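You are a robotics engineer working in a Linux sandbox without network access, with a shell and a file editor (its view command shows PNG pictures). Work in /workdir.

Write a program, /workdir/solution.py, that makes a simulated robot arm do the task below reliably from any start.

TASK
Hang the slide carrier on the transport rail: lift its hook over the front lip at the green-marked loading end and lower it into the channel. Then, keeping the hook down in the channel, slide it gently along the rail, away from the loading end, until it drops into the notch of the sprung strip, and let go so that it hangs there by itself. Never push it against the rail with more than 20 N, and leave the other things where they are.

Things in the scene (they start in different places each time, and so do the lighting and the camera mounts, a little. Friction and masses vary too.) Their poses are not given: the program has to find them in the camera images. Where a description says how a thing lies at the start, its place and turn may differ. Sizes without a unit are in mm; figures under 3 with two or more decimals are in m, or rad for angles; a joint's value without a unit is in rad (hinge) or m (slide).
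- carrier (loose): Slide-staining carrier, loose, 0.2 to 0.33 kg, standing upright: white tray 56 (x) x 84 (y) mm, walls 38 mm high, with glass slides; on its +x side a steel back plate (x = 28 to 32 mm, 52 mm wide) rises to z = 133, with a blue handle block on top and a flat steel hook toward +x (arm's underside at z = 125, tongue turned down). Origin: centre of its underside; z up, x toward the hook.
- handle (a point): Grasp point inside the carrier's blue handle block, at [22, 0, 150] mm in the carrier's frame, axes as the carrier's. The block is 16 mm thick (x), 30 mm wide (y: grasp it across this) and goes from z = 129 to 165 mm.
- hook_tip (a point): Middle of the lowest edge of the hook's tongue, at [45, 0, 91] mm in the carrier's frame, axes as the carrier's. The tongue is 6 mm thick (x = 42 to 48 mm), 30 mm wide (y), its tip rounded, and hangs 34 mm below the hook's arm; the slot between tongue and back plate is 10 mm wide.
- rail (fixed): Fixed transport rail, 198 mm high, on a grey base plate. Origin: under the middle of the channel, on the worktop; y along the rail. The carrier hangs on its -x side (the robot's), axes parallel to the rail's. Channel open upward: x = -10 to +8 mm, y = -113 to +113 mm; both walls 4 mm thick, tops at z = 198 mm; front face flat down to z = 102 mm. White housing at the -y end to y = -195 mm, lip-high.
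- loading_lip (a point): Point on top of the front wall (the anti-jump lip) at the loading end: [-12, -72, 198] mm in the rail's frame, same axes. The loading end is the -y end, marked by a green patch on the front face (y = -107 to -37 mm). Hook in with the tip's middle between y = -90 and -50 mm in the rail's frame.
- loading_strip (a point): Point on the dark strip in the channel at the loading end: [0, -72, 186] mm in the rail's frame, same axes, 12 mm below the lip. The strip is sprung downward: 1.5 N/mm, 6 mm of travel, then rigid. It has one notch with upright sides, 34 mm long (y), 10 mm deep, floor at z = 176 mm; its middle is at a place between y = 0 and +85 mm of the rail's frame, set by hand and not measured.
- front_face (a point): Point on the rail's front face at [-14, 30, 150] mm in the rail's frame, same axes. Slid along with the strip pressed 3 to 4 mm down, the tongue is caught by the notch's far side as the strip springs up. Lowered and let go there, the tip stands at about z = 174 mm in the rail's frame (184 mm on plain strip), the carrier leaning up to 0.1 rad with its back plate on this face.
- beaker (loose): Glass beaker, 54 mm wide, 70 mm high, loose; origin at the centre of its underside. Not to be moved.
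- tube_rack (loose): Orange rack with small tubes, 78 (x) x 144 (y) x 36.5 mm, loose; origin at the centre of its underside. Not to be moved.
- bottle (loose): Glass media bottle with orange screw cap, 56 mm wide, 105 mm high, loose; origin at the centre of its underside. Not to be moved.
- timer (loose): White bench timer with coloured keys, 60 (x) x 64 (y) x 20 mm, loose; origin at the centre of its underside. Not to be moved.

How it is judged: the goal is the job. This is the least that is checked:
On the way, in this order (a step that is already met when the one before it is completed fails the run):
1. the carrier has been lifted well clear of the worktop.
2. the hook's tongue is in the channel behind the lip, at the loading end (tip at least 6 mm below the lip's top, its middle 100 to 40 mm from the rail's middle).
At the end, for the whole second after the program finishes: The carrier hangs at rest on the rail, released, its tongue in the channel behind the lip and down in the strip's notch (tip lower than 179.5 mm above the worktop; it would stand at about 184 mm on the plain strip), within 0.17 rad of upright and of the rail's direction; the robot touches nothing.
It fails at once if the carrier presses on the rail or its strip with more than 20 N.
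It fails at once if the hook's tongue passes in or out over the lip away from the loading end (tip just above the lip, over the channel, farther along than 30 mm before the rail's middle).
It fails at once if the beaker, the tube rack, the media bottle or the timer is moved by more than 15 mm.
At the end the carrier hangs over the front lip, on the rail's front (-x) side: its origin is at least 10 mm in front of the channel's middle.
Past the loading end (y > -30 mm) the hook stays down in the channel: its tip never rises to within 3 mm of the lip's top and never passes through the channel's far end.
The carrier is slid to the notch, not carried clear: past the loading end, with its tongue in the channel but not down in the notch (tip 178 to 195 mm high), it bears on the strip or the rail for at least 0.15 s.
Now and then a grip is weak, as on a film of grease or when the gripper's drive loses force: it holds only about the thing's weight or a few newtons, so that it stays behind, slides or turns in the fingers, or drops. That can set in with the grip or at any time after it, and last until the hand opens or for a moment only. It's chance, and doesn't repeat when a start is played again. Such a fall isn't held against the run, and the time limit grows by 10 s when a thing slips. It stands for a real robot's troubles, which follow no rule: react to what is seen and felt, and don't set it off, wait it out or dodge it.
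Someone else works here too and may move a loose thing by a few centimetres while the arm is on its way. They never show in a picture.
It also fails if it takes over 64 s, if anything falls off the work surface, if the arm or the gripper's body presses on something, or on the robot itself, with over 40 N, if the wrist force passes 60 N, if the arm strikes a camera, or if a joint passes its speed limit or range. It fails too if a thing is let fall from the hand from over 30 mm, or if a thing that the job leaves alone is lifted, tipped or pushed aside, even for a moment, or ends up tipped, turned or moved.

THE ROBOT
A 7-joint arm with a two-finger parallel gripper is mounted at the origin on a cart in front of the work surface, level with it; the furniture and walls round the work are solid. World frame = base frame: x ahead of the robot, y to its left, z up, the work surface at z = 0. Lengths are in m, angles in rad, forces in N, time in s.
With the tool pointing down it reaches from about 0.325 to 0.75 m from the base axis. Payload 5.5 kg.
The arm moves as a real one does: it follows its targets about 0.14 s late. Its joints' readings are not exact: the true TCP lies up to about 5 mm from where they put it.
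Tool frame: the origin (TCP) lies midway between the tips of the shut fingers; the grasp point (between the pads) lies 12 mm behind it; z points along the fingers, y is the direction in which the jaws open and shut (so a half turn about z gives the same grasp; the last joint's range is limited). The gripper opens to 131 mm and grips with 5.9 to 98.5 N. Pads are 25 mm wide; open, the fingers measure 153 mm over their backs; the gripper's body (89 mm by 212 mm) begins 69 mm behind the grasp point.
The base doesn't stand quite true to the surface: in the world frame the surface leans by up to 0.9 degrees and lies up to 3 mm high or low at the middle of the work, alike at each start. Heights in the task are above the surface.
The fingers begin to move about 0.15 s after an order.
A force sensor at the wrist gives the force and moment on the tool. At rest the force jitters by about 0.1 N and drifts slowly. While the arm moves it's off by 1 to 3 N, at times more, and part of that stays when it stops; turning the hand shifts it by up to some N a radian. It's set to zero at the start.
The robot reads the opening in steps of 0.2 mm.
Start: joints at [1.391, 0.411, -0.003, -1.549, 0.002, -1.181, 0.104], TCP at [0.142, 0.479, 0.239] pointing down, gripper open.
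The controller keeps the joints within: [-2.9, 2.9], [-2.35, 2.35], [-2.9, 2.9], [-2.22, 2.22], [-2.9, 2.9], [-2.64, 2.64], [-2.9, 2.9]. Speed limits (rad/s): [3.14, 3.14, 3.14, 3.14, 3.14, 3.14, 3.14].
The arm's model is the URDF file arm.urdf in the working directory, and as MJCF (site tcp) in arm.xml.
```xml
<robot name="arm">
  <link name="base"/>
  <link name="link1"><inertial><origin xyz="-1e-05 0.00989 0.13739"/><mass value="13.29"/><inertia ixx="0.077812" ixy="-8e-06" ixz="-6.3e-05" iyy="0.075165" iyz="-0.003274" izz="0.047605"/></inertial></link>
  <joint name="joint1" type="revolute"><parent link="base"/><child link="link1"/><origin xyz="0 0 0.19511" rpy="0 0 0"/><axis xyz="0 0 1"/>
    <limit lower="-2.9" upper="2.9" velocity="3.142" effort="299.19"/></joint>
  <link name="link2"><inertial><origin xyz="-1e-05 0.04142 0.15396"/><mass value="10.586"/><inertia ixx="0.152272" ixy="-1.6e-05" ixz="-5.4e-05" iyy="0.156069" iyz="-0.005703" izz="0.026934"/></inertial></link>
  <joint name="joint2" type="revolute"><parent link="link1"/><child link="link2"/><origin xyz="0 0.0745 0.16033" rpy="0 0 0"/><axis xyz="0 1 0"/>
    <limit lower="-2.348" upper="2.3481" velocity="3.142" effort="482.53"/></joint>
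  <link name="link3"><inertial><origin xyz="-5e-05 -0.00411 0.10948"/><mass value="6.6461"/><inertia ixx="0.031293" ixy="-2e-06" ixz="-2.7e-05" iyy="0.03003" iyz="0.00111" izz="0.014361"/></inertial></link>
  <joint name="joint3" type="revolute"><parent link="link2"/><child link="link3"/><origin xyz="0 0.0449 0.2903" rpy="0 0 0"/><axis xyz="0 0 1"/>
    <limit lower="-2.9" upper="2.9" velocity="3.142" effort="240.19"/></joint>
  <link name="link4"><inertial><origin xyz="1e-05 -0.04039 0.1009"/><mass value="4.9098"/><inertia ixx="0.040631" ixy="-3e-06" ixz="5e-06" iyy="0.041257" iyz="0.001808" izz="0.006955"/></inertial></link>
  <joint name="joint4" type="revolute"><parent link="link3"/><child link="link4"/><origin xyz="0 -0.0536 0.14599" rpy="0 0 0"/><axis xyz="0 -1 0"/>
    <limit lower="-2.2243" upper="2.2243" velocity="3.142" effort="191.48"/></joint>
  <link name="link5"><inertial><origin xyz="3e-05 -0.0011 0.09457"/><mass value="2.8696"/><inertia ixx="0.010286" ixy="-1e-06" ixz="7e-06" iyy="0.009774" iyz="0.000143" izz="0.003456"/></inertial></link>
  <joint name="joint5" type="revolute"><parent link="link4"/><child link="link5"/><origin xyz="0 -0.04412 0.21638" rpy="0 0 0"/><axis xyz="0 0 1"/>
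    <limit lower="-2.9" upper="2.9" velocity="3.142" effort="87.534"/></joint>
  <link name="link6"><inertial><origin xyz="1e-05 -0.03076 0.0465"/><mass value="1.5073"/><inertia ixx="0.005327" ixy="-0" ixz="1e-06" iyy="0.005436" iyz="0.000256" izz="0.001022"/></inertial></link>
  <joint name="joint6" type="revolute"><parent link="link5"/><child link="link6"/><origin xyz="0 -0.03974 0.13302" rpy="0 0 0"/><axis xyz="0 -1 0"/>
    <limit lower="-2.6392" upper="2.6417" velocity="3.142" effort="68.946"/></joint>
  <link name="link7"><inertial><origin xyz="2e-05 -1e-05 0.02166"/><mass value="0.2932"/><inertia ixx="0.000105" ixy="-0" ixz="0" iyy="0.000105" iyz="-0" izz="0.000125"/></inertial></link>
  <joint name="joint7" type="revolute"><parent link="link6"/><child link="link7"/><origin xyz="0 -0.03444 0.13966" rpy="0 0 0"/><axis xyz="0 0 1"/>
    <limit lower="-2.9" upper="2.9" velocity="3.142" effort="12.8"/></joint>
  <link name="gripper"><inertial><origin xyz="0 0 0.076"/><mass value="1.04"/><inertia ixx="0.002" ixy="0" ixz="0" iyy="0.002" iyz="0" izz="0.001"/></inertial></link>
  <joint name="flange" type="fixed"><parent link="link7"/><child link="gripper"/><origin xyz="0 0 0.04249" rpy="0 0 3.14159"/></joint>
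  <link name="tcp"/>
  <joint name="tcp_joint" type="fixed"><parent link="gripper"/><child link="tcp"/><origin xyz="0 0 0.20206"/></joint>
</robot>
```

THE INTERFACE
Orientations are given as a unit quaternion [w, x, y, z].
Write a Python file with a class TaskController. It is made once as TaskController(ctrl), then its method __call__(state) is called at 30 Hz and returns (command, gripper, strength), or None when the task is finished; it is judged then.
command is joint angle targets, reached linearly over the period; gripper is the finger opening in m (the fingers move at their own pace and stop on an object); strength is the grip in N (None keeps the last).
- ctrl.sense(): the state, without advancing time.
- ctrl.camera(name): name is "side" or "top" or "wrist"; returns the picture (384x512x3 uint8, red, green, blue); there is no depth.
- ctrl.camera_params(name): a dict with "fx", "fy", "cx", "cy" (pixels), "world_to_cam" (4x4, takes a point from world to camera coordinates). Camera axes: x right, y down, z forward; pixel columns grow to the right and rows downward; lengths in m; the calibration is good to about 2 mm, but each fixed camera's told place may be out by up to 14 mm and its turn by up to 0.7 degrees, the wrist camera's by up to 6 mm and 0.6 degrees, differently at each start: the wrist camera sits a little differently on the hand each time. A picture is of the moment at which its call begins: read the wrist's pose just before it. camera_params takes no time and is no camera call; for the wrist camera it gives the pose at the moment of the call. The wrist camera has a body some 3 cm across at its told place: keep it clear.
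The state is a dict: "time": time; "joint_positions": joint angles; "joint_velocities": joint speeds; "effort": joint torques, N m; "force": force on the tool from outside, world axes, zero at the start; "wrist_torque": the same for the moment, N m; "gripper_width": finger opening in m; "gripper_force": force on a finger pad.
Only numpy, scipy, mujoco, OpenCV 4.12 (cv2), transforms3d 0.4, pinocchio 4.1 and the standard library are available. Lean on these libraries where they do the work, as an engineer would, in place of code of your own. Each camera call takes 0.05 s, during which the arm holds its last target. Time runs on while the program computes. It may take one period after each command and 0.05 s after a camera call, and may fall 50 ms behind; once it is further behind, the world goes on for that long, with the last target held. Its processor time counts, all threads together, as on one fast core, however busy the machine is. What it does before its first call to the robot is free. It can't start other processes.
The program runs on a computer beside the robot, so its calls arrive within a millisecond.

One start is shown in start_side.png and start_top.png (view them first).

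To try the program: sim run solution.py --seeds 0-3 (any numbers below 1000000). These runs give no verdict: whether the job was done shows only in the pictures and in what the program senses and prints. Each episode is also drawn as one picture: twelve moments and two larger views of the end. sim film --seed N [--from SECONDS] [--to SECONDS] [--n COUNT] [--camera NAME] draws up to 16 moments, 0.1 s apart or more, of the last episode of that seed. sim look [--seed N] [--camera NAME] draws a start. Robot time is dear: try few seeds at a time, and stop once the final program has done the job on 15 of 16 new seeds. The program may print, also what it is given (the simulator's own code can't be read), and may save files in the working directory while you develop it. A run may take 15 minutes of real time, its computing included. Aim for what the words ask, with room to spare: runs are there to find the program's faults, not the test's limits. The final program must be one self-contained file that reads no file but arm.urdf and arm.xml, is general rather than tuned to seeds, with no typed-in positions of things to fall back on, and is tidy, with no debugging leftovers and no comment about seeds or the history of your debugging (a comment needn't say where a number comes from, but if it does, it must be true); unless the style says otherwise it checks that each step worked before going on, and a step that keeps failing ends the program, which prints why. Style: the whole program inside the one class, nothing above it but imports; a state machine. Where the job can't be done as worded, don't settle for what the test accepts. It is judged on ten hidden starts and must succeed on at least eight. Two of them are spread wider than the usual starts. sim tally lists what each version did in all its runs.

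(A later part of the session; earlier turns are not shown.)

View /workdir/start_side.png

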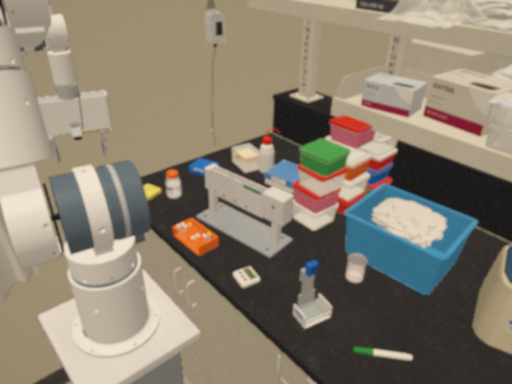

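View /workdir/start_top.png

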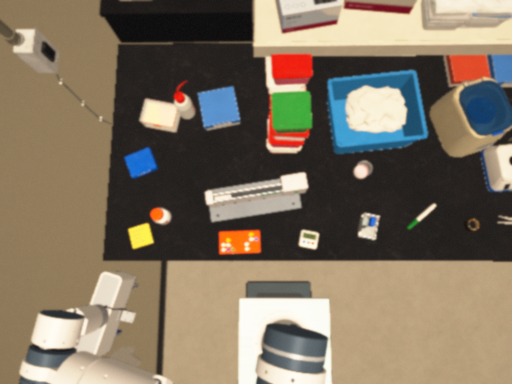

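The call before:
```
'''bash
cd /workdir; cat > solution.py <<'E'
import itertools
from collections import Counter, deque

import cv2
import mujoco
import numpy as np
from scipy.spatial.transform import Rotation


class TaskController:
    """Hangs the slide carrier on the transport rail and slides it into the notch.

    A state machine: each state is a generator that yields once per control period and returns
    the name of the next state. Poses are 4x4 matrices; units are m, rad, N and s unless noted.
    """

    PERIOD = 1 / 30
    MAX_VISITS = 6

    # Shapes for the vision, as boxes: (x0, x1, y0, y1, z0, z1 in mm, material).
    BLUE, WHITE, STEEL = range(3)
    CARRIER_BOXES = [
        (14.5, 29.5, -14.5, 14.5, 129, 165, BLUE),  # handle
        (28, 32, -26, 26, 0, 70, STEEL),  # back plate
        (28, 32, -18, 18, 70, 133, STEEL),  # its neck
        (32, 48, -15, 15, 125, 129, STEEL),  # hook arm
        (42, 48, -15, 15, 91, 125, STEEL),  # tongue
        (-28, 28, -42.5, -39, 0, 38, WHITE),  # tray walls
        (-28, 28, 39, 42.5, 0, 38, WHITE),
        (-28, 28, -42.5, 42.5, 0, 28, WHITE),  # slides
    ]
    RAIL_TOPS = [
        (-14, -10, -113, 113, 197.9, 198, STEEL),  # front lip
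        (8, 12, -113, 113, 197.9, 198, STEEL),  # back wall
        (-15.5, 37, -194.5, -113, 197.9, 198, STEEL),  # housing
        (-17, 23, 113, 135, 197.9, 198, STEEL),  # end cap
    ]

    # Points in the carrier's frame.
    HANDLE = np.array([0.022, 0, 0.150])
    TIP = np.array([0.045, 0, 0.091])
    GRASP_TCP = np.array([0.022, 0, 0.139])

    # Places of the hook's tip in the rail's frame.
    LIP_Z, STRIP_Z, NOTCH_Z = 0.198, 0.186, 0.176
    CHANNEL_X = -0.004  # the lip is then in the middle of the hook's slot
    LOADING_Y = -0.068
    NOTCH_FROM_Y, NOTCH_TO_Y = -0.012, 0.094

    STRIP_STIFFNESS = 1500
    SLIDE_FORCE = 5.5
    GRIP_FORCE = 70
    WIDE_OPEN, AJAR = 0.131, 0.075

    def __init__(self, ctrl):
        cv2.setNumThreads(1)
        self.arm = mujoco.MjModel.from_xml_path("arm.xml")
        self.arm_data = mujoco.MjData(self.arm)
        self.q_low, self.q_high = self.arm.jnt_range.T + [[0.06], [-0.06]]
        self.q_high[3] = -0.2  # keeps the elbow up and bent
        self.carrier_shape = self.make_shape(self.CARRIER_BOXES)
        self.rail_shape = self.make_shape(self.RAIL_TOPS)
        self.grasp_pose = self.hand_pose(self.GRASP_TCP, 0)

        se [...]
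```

View /workdir/m.png

```text
[605.61  46.79   5.73] 0.71 [ 567.77 -359.03  160.  ] 0.84 45 0.08 0.02 [np.int32(2503), np.int32(5), np.int32(2), np.int32(4), np.int32(7), np.int32(1), np.int32(7), np.int32(4), np.int32(2), np.int32(4), np.int32(4), np.int32(4), np.int32(2), np.int32(4), np.int32(4), np.int32(9), np.int32(1), np.int32(1), np.int32(1), np.int32(1), np.int32(1), np.int32(1), np.int32(1), np.int32(1), np.int32(1), np.int32(1), np.int32(4), np.int32(1), np.int32(1), np.int32(1), np.int32(1), np.int32(1), np.int32(1), np.int32(1), np.int32(1), np.int32(1), np.int32(1401), np.int32(5), np.int32(1), np.int32(1), np.int32(9), np.int32(1), np.int32(5), np.int32(1), np.int32(1), np.int32(1), np.int32(4), np.int32(1), np.int32(6), np.int32(4), np.int32(1), np.int32(1), np.int32(3), np.int32(1), np.int32(1), np.int32(2), np.int32(2), np.int32(2), np.int32(2), np.int32(1), np.int32(1), np.int32(9), np.int32(4), np.int32(1), np.int32(1), np.int32(5), np.int32(1), np.int32(8), np.int32(4), np.int32(9), np.int32(3), np.int32(1), np.int32(3), np.int32(4), np.int32(1), np.int32(2), np.int32(2), np.int32(4), np.int32(1), np.int32(3), np.int32(7), np.int32(2), np.int32(5), np.int32(1), np.int32(1), np.int32(2), np.int32(4), np.int32(2), np.int32(4), np.int32(4), np.int32(1), np.int32(1), np.int32(1), np.int32(2), np.int32(3), np.int32(11), np.int32(4), np.int32(1), np.int32(5), np.int32(2), np.int32(1), np.int32(2), np.int32(1), np.int32(6), np.int32(1), np.int32(3), np.int32(1), np.int32(1), np.int32(1), np.int32(2), np.int32(4), np.int32(1), np.int32(3), np.int32(1), np.int32(1), np.int32(1), np.int32(11), np.int32(767), np.int32(2), np.int32(1), np.int32(12), np.int32(10), np.int32(1), np.int32(1), np.int32(41), np.int32(5), np.int32(4), np.int32(1), np.int32(1), np.int32(1), np.int32(2), np.int32(1), np.int32(4), np.int32(2), np.int32(8), np.int32(3), np.int32(4), np.int32(1), np.int32(2), np.int32(105), np.int32(74), np.int32(1)]
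[538.25  70.28  14.32] 0.74 [ 502.4  -350.31   40.  ] 0.82 36 0.08 0.01 [np.int32(690), np.int32(2), np.int32(1), np.int32(1), np.int32(1460), np.int32(1), np.int32(1), np.int32(1), np.int32(3), np.int32(1), np.int32(1), np.int32(7), np.int32(14), np.int32(3), np.int32(2), np.int32(3), np.int32(1), np.int32(1), np.int32(4), np.int32(9), np.int32(20), np.int32(1), np.int32(1), np.int32(2), np.int32(1), np.int32(3), np.int32(5), np.int32(1), np.int32(1), np.int32(1), np.int32(3), np.int32(1), np.int32(1), np.int32(1), np.int32(1), np.int32(3), np.int32(2), np.int32(3), np.int32(1), np.int32(1), np.int32(1), np.int32(1), np.int32(1), np.int32(1), np.int32(3), np.int32(2), np.int32(1), np.int32(1), np.int32(1), np.int32(2), np.int32(1), np.int32(1), np.int32(1), np.int32(1), np.int32(1), np.int32(1), np.int32(2), np.int32(1), np.int32(5), np.int32(7), np.int32(1), np.int32(1), np.int32(1), np.int32(1), np.int32(1), np.int32(13), np.int32(1), np.int32(5), np.int32(4), np.int32(6), np.int32(1), np.int32(1), np.int32(1), np.int32(1), np.int32(15), np.int32(4), np.int32(3), np.int32(2), np.int32(8), np.int32(1), np.int32(1), np.int32(1), np.int32(781), np.int32(3), np.int32(4), np.int32(5), np.int32(4), np.int32(2), np.int32(4), np.int32(4), np.int32(11), np.int32(64), np.int32(1), np.int32(2)]
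[572.93 138.4   -5.73] 0.75 [ 445.15 -230.82   50.  ] 0.78 33 0.08 0.01 [np.int32(804), np.int32(1), np.int32(1), np.int32(1), np.int32(1), np.int32(1), np.int32(1), np.int32(1), np.int32(1), np.int32(1), np.int32(1), np.int32(1), np.int32(1), np.int32(1), np.int32(1), np.int32(1), np.int32(3), np.int32(2), np.int32(1), np.int32(1), np.int32(3), np.int32(1), np.int32(1), np.int32(1), np.int32(2), np.int32(1), np.int32(1), np.int32(1), np.int32(2027), np.int32(1), np.int32(4), np.int32(4), np.int32(4), np.int32(1), np.int32(1), np.int32(1), np.int32(1), np.int32(1), np.int32(1), np.int32(1), np.int32(2), np.int32(1), np.int32(1), np.int32(2), np.int32(1), np.int32(1), np.int32(1), np.int32(1), np.int32(1384), np.int32(1), np.int32(3), np.int32(2), np.int32(1), np.int32(2), np.int32(1), np.int32(1), np.int32(2), np.int32(3), np.int32(1), np.int32(1), np.int32(1), np.int32(5), np.int32(1), np.int32(2), np.int32(1), np.int32(1), np.int32(3), np.int32(2), np.int32(1), np.int32(2), np.int32(5), np.int32(1), np.int32(1), np.int32(2), np.int32(1), np.int32(1), np.int32(1), np.int32(1), np.int32(1), np.int32(1), np.int32(1), np.int32(5), np.int32(2), np.int32(3), np.int32(4), np.int32(2), np.int32(1), np.int32(3), np.int32(5), np.int32(1), np.int32(1), np.int32(1), np.int32(95), np.int32(1), np.int32(2), np.int32(1), np.int32(1), np.int32(751), np.int32(1), np.int32(3), np.int32(54), np.int32(2), np.int32(2)]
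[568.86 142.6    5.73] 0.69 [ 531.69 -286.19   70.  ] 0.75 69 0.08 0.02 [np.int32(613), np.int32(184), np.int32(1508), np.int32(583), np.int32(2), np.int32(2084), np.int32(1397), np.int32(1), np.int32(39), np.int32(11), np.int32(13), np.int32(3), np.int32(3), np.int32(750), np.int32(80), np.int32(57), np.int32(1), np.int32(2)]
[520.73 249.17  -5.73] 0.74 [ 488.52 -148.58   60.  ] 0.83 36 0.08 0.03 [np.int32(2919), np.int32(558), np.int32(1), np.int32(1), np.int32(6), np.int32(1), np.int32(2), np.int32(1), np.int32(1), np.int32(12), np.int32(3), np.int32(1), np.int32(2), np.int32(2), np.int32(1), np.int32(1), np.int32(4), np.int32(1), np.int32(1), np.int32(1), np.int32(1), np.int32(1), np.int32(1), np.int32(32), np.int32(2), np.int32(1), np.int32(2), np.int32(1), np.int32(1), np.int32(3), np.int32(1), np.int32(1), np.int32(1), np.int32(1458), np.int32(2), np.int32(2), np.int32(1), np.int32(3), np.int32(1), np.int32(1), np.int32(1), np.int32(1), np.int32(6), np.int32(2), np.int32(3), np.int32(1), np.int32(1), np.int32(1), np.int32(1), np.int32(1), np.int32(3), np.int32(4), np.int32(2), np.int32(6), np.int32(1), np.int32(1), np.int32(1), np.int32(3), np.int32(2), np.int32(1), np.int32(1), np.int32(4), np.int32(2), np.int32(1), np.int32(8), np.int32(23), np.int32(1), np.int32(5), np.int32(3), np.int32(12), np.int32(2), np.int32(3), np.int32(2), np.int32(10), np.int32(1), np.int32(5), np.int32(1), np.int32(1), np.int32(1), np.int32(1), np.int32(1), np.int32(2), np.int32(2), np.int32(2), np.int32(3), np.int32(1), np.int32(1), np.int32(1), np.int32(1), np.int32(1), np.int32(1), np.int32(2), np.int32(1), np.int32(61), np.int32(794), np.int32(3), np.int32(1), np.int32(1), np.int32(2), np.int32(1), np.int32(3), np.int32(2), np.int32(64), np.int32(2), np.int32(4)]
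[521.8  146.43   8.59] 0.73 [ 421.44 -237.65   50.  ] 0.82 31 0.09 0.02 [np.int32(2794), np.int32(566), np.int32(1), np.int32(5), np.int32(2), np.int32(1), np.int32(1), np.int32(1), np.int32(1393), np.int32(2), np.int32(3), np.int32(1), np.int32(1), np.int32(2), np.int32(1), np.int32(8), np.int32(1), np.int32(2), np.int32(4), np.int32(7), np.int32(2), np.int32(2), np.int32(3), np.int32(1), np.int32(18), np.int32(4), np.int32(1), np.int32(3), np.int32(12), np.int32(53), np.int32(1), np.int32(1), np.int32(1), np.int32(12), np.int32(1), np.int32(2), np.int32(2), np.int32(1), np.int32(756), np.int32(1), np.int32(1), np.int32(2), np.int32(67), np.int32(5), np.int32(2), np.int32(5)]
[577.67 132.78  -2.86] 0.73 [ 461.69 -284.17  140.  ] 0.78 35 0.08 0.01 [np.int32(3), np.int32(2756), np.int32(2928), np.int32(1413), np.int32(762), np.int32(74), np.int32(65), np.int32(10), np.int32(3), np.int32(4)]
[562.84  76.45  -2.86] 0.76 [ 537.72 -382.57 -170.  ] 0.79 36 0.08 0.03 [np.int32(4), np.int32(3005), np.int32(2487), np.int32(1), np.int32(1), np.int32(2), np.int32(2), np.int32(1), np.int32(4), np.int32(1500), np.int32(3), np.int32(1), np.int32(2), np.int32(1), np.int32(1), np.int32(30), np.int32(1), np.int32(1), np.int32(36), np.int32(820), np.int32(2), np.int32(3), np.int32(34), np.int32(16), np.int32(2), np.int32(77), np.int32(23), np.int32(2), np.int32(5)]
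[588.86 291.53  11.46] 0.77 [ 567.55 -342.8    60.  ] 0.77 55 0.07 0.02 [np.int32(17), np.int32(843), np.int32(2), np.int32(1), np.int32(991), np.int32(3), np.int32(1384), np.int32(1), np.int32(13), np.int32(1), np.int32(1), np.int32(1), np.int32(1), np.int32(3), np.int32(1), np.int32(1), np.int32(1), np.int32(4), np.int32(1), np.int32(1), np.int32(1), np.int32(1), np.int32(1), np.int32(49), np.int32(1), np.int32(756), np.int32(5), np.int32(1), np.int32(2), np.int32(1), np.int32(57), np.int32(2), np.int32(1), np.int32(7), np.int32(4), np.int32(2)]
[512.39 208.72   8.59] 0.77 [ 478.77 -238.89  -30.  ] 0.77 36 0.07 0.01 [np.int32(2), np.int32(2605), np.int32(2736), np.int32(1388), np.int32(4), np.int32(1), np.int32(757), np.int32(4), np.int32(4), np.int32(4), np.int32(4), np.int32(3), np.int32(25), np.int32(71), np.int32(4), np.int32(5)]
[571.08 181.17  -2.86] 0.68 [ 540.88 -257.3  -100.  ] 0.76 36 0.08 0.01 [np.int32(189), np.int32(966), np.int32(2), np.int32(1), np.int32(2), np.int32(1), np.int32(1), np.int32(1), np.int32(1), np.int32(1), np.int32(1), np.int32(1), np.int32(1893), np.int32(2), np.int32(1), np.int32(1), np.int32(1), np.int32(2), np.int32(1), np.int32(1), np.int32(1), np.int32(1359), np.int32(3), np.int32(1), np.int32(1), np.int32(1), np.int32(2), np.int32(3), np.int32(1), np.int32(2), np.int32(3), np.int32(2), np.int32(1), np.int32(1), np.int32(1), np.int32(1), np.int32(1), np.int32(1), np.int32(1), np.int32(1), np.int32(1), np.int32(2), np.int32(1), np.int32(2), np.int32(1), np.int32(1), np.int32(4), np.int32(3), np.int32(1), np.int32(1), np.int32(3), np.int32(1), np.int32(1), np.int32(1), np.int32(1), np.int32(2), np.int32(1), np.int32(1), np.int32(1), np.int32(1), np.int32(4), np.int32(1), np.int32(1), np.int32(2), np.int32(1), np.int32(1), np.int32(1), np.int32(1), np.int32(1), np.int32(1), np.int32(1), np.int32(748), np.int32(8), np.int32(1), np.int32(1), np.int32(2), np.int32(1), np.int32(11), np.int32(12), np.int32(26), np.int32(67), np.int32(1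), np.int32(1), np.int32(2), np.int32(1), np.int32(1), np.int32(1)]
[577.06  58.61  -8.59] 0.77 [ 487.76 -389.7  -130.  ] 0.84 43 0.07 0.03 [np.int32(2671), np.int32(12), np.int32(1), np.int32(4), np.int32(1), np.int32(1), np.int32(9), np.int32(5), np.int32(2), np.int32(3), np.int32(7), np.int32(5), np.int32(378), np.int32(4), np.int32(7), np.int32(1), np.int32(2), np.int32(4), np.int32(8), np.int32(1), np.int32(1), np.int32(4), np.int32(5), np.int32(4), np.int32(10), np.int32(1), np.int32(2), np.int32(7), np.int32(2), np.int32(1412), np.int32(1), np.int32(2), np.int32(3), np.int32(1), np.int32(1), np.int32(1), np.int32(1), np.int32(2), np.int32(1), np.int32(9), np.int32(3), np.int32(1), np.int32(2), np.int32(3), np.int32(1), np.int32(1), np.int32(3), np.int32(2), np.int32(1), np.int32(1), np.int32(10), np.int32(1), np.int32(1), np.int32(1), np.int32(4), np.int32(1), np.int32(1), np.int32(1), np.int32(1), np.int32(6), np.int32(2), np.int32(1), np.int32(5), np.int32(2), np.int32(2), np.int32(2), np.int32(2), np.int32(26), np.int32(4), np.int32(1), np.int32(1), np.int32(1), np.int32(4), np.int32(1), np.int32(2), np.int32(2), np.int32(2), np.int32(5), np.int32(5), np.int32(2), np.int32(1), np.int32(2), np.int32(4), np.int32(3), np.int32(1), np.int32(4), np.int32(1), np.int32(1), np.int32(2), np.int32(4), np.int32(1), np.int32(1), np.int32(4), np.int32(2), np.int32(1), np.int32(3), np.int32(2), np.int32(1), np.int32(9), np.int32(1), np.int32(2), np.int32(2), np.int32(1), np.int32(1), np.int32(2), np.int32(2), np.int32(1), np.int32(1), np.int32(4), np.int32(1), np.int32(1), np.int32(1), np.int32(1), np.int32(1), np.int32(50), np.int32(7), np.int32(3), np.int32(72), np.int32(2), np.int32(2), np.int32(3), np.int32(768), np.int32(113), np.int32(1), np.int32(1), np.int32(4), np.int32(3), np.int32(1), np.int32(1), np.int32(12), np.int32(105), np.int32(77), np.int32(1), np.int32(2), np.int32(2)]
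0.35 0 [-0.34  0.09 -0.01 -1.97  0.   -1.08 -0.35] [-0.  0.  0.] 0.001
0.35 2.5 [-0.47  0.05  0.13 -2.01 -0.01 -1.07 -2.84] [-0.  0. -0.] 0.001
0.35 2.64 [-1.18  0.07  0.96 -2.01 -0.06 -1.09 -2.84] [ 81.94 -44.76  -0.  ] 0.032
0.35 2.8 [ 0.26  0.43 -0.79 -1.75  0.34 -1.11  2.84] [ 0. -0. -0.] 0.001
0.45 0 [-0.38  0.3  -0.01 -1.7   0.   -1.13 -0.38] [-0.  0. -0.] 0.0
0.45 2.5 [-0.5   0.26  0.15 -1.75 -0.04 -1.13 -2.84] [-0.  0.  0.] 0.0
0.45 2.64 [-1.1   0.1   0.86 -1.97 -0.09 -1.1  -2.84] [ 0.  0. -0.] 0.001
0.45 2.8 [ 0.    0.55 -0.6  -1.5   0.33 -1.18  2.83] [-0.  0. -0.] 0.0
0.6 0 [-0.41  0.63  0.   -1.18 -0.   -1.33 -0.41] [-0.  0. -0.] 0.0
0.6 2.5 [-0.52  0.58  0.18 -1.25 -0.1  -1.32 -2.84] [0. 0. 0.] 0.0
0.6 2.64 [-0.75  0.5   0.55 -1.4  -0.26 -1.31 -2.84] [-0.  0.  0.] 0.0
0.6 2.8 [-0.19  0.85 -0.54 -0.98  0.4  -1.41  2.84] [-0.  0.  0.] 0.0
0.7 0 [-0.43  0.92  0.01 -0.63 -0.01 -1.59 -0.42] [-0.  0. -0.] 0.0
0.7 2.5 [-0.52  0.84  0.27 -0.75 -0.2  -1.56 -2.84] [0. 0. 0.] 0.0
0.7 2.64 [-0.71  0.76  0.65 -0.95 -0.43 -1.55 -2.84] [0. 0. 0.] 0.0
0.7 2.8 [-0.34  1.22 -0.96 -0.37  0.89 -1.7   2.84] [-0.  0. -0.] 0.001
0.75 0 [-0.53  1.05  0.65 -0.27 -0.59 -1.87 -0.36] [-0.  0. -0.] 0.001
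0.75 2.5 [-0.56  1.02  0.67 -0.34 -0.58 -1.84 -2.84] [-0.  0. -0.] 0.001
0.75 2.64 [-0.74  0.93  0.97 -0.65 -0.74 -1.78 -2.84] [-0.  0. -0.] 0.001
0.75 2.8 [-0.41  1.3  -1.25 -0.24  1.2  -1.76  2.84] [-29.18  15.94  -0.  ] 0.012
```

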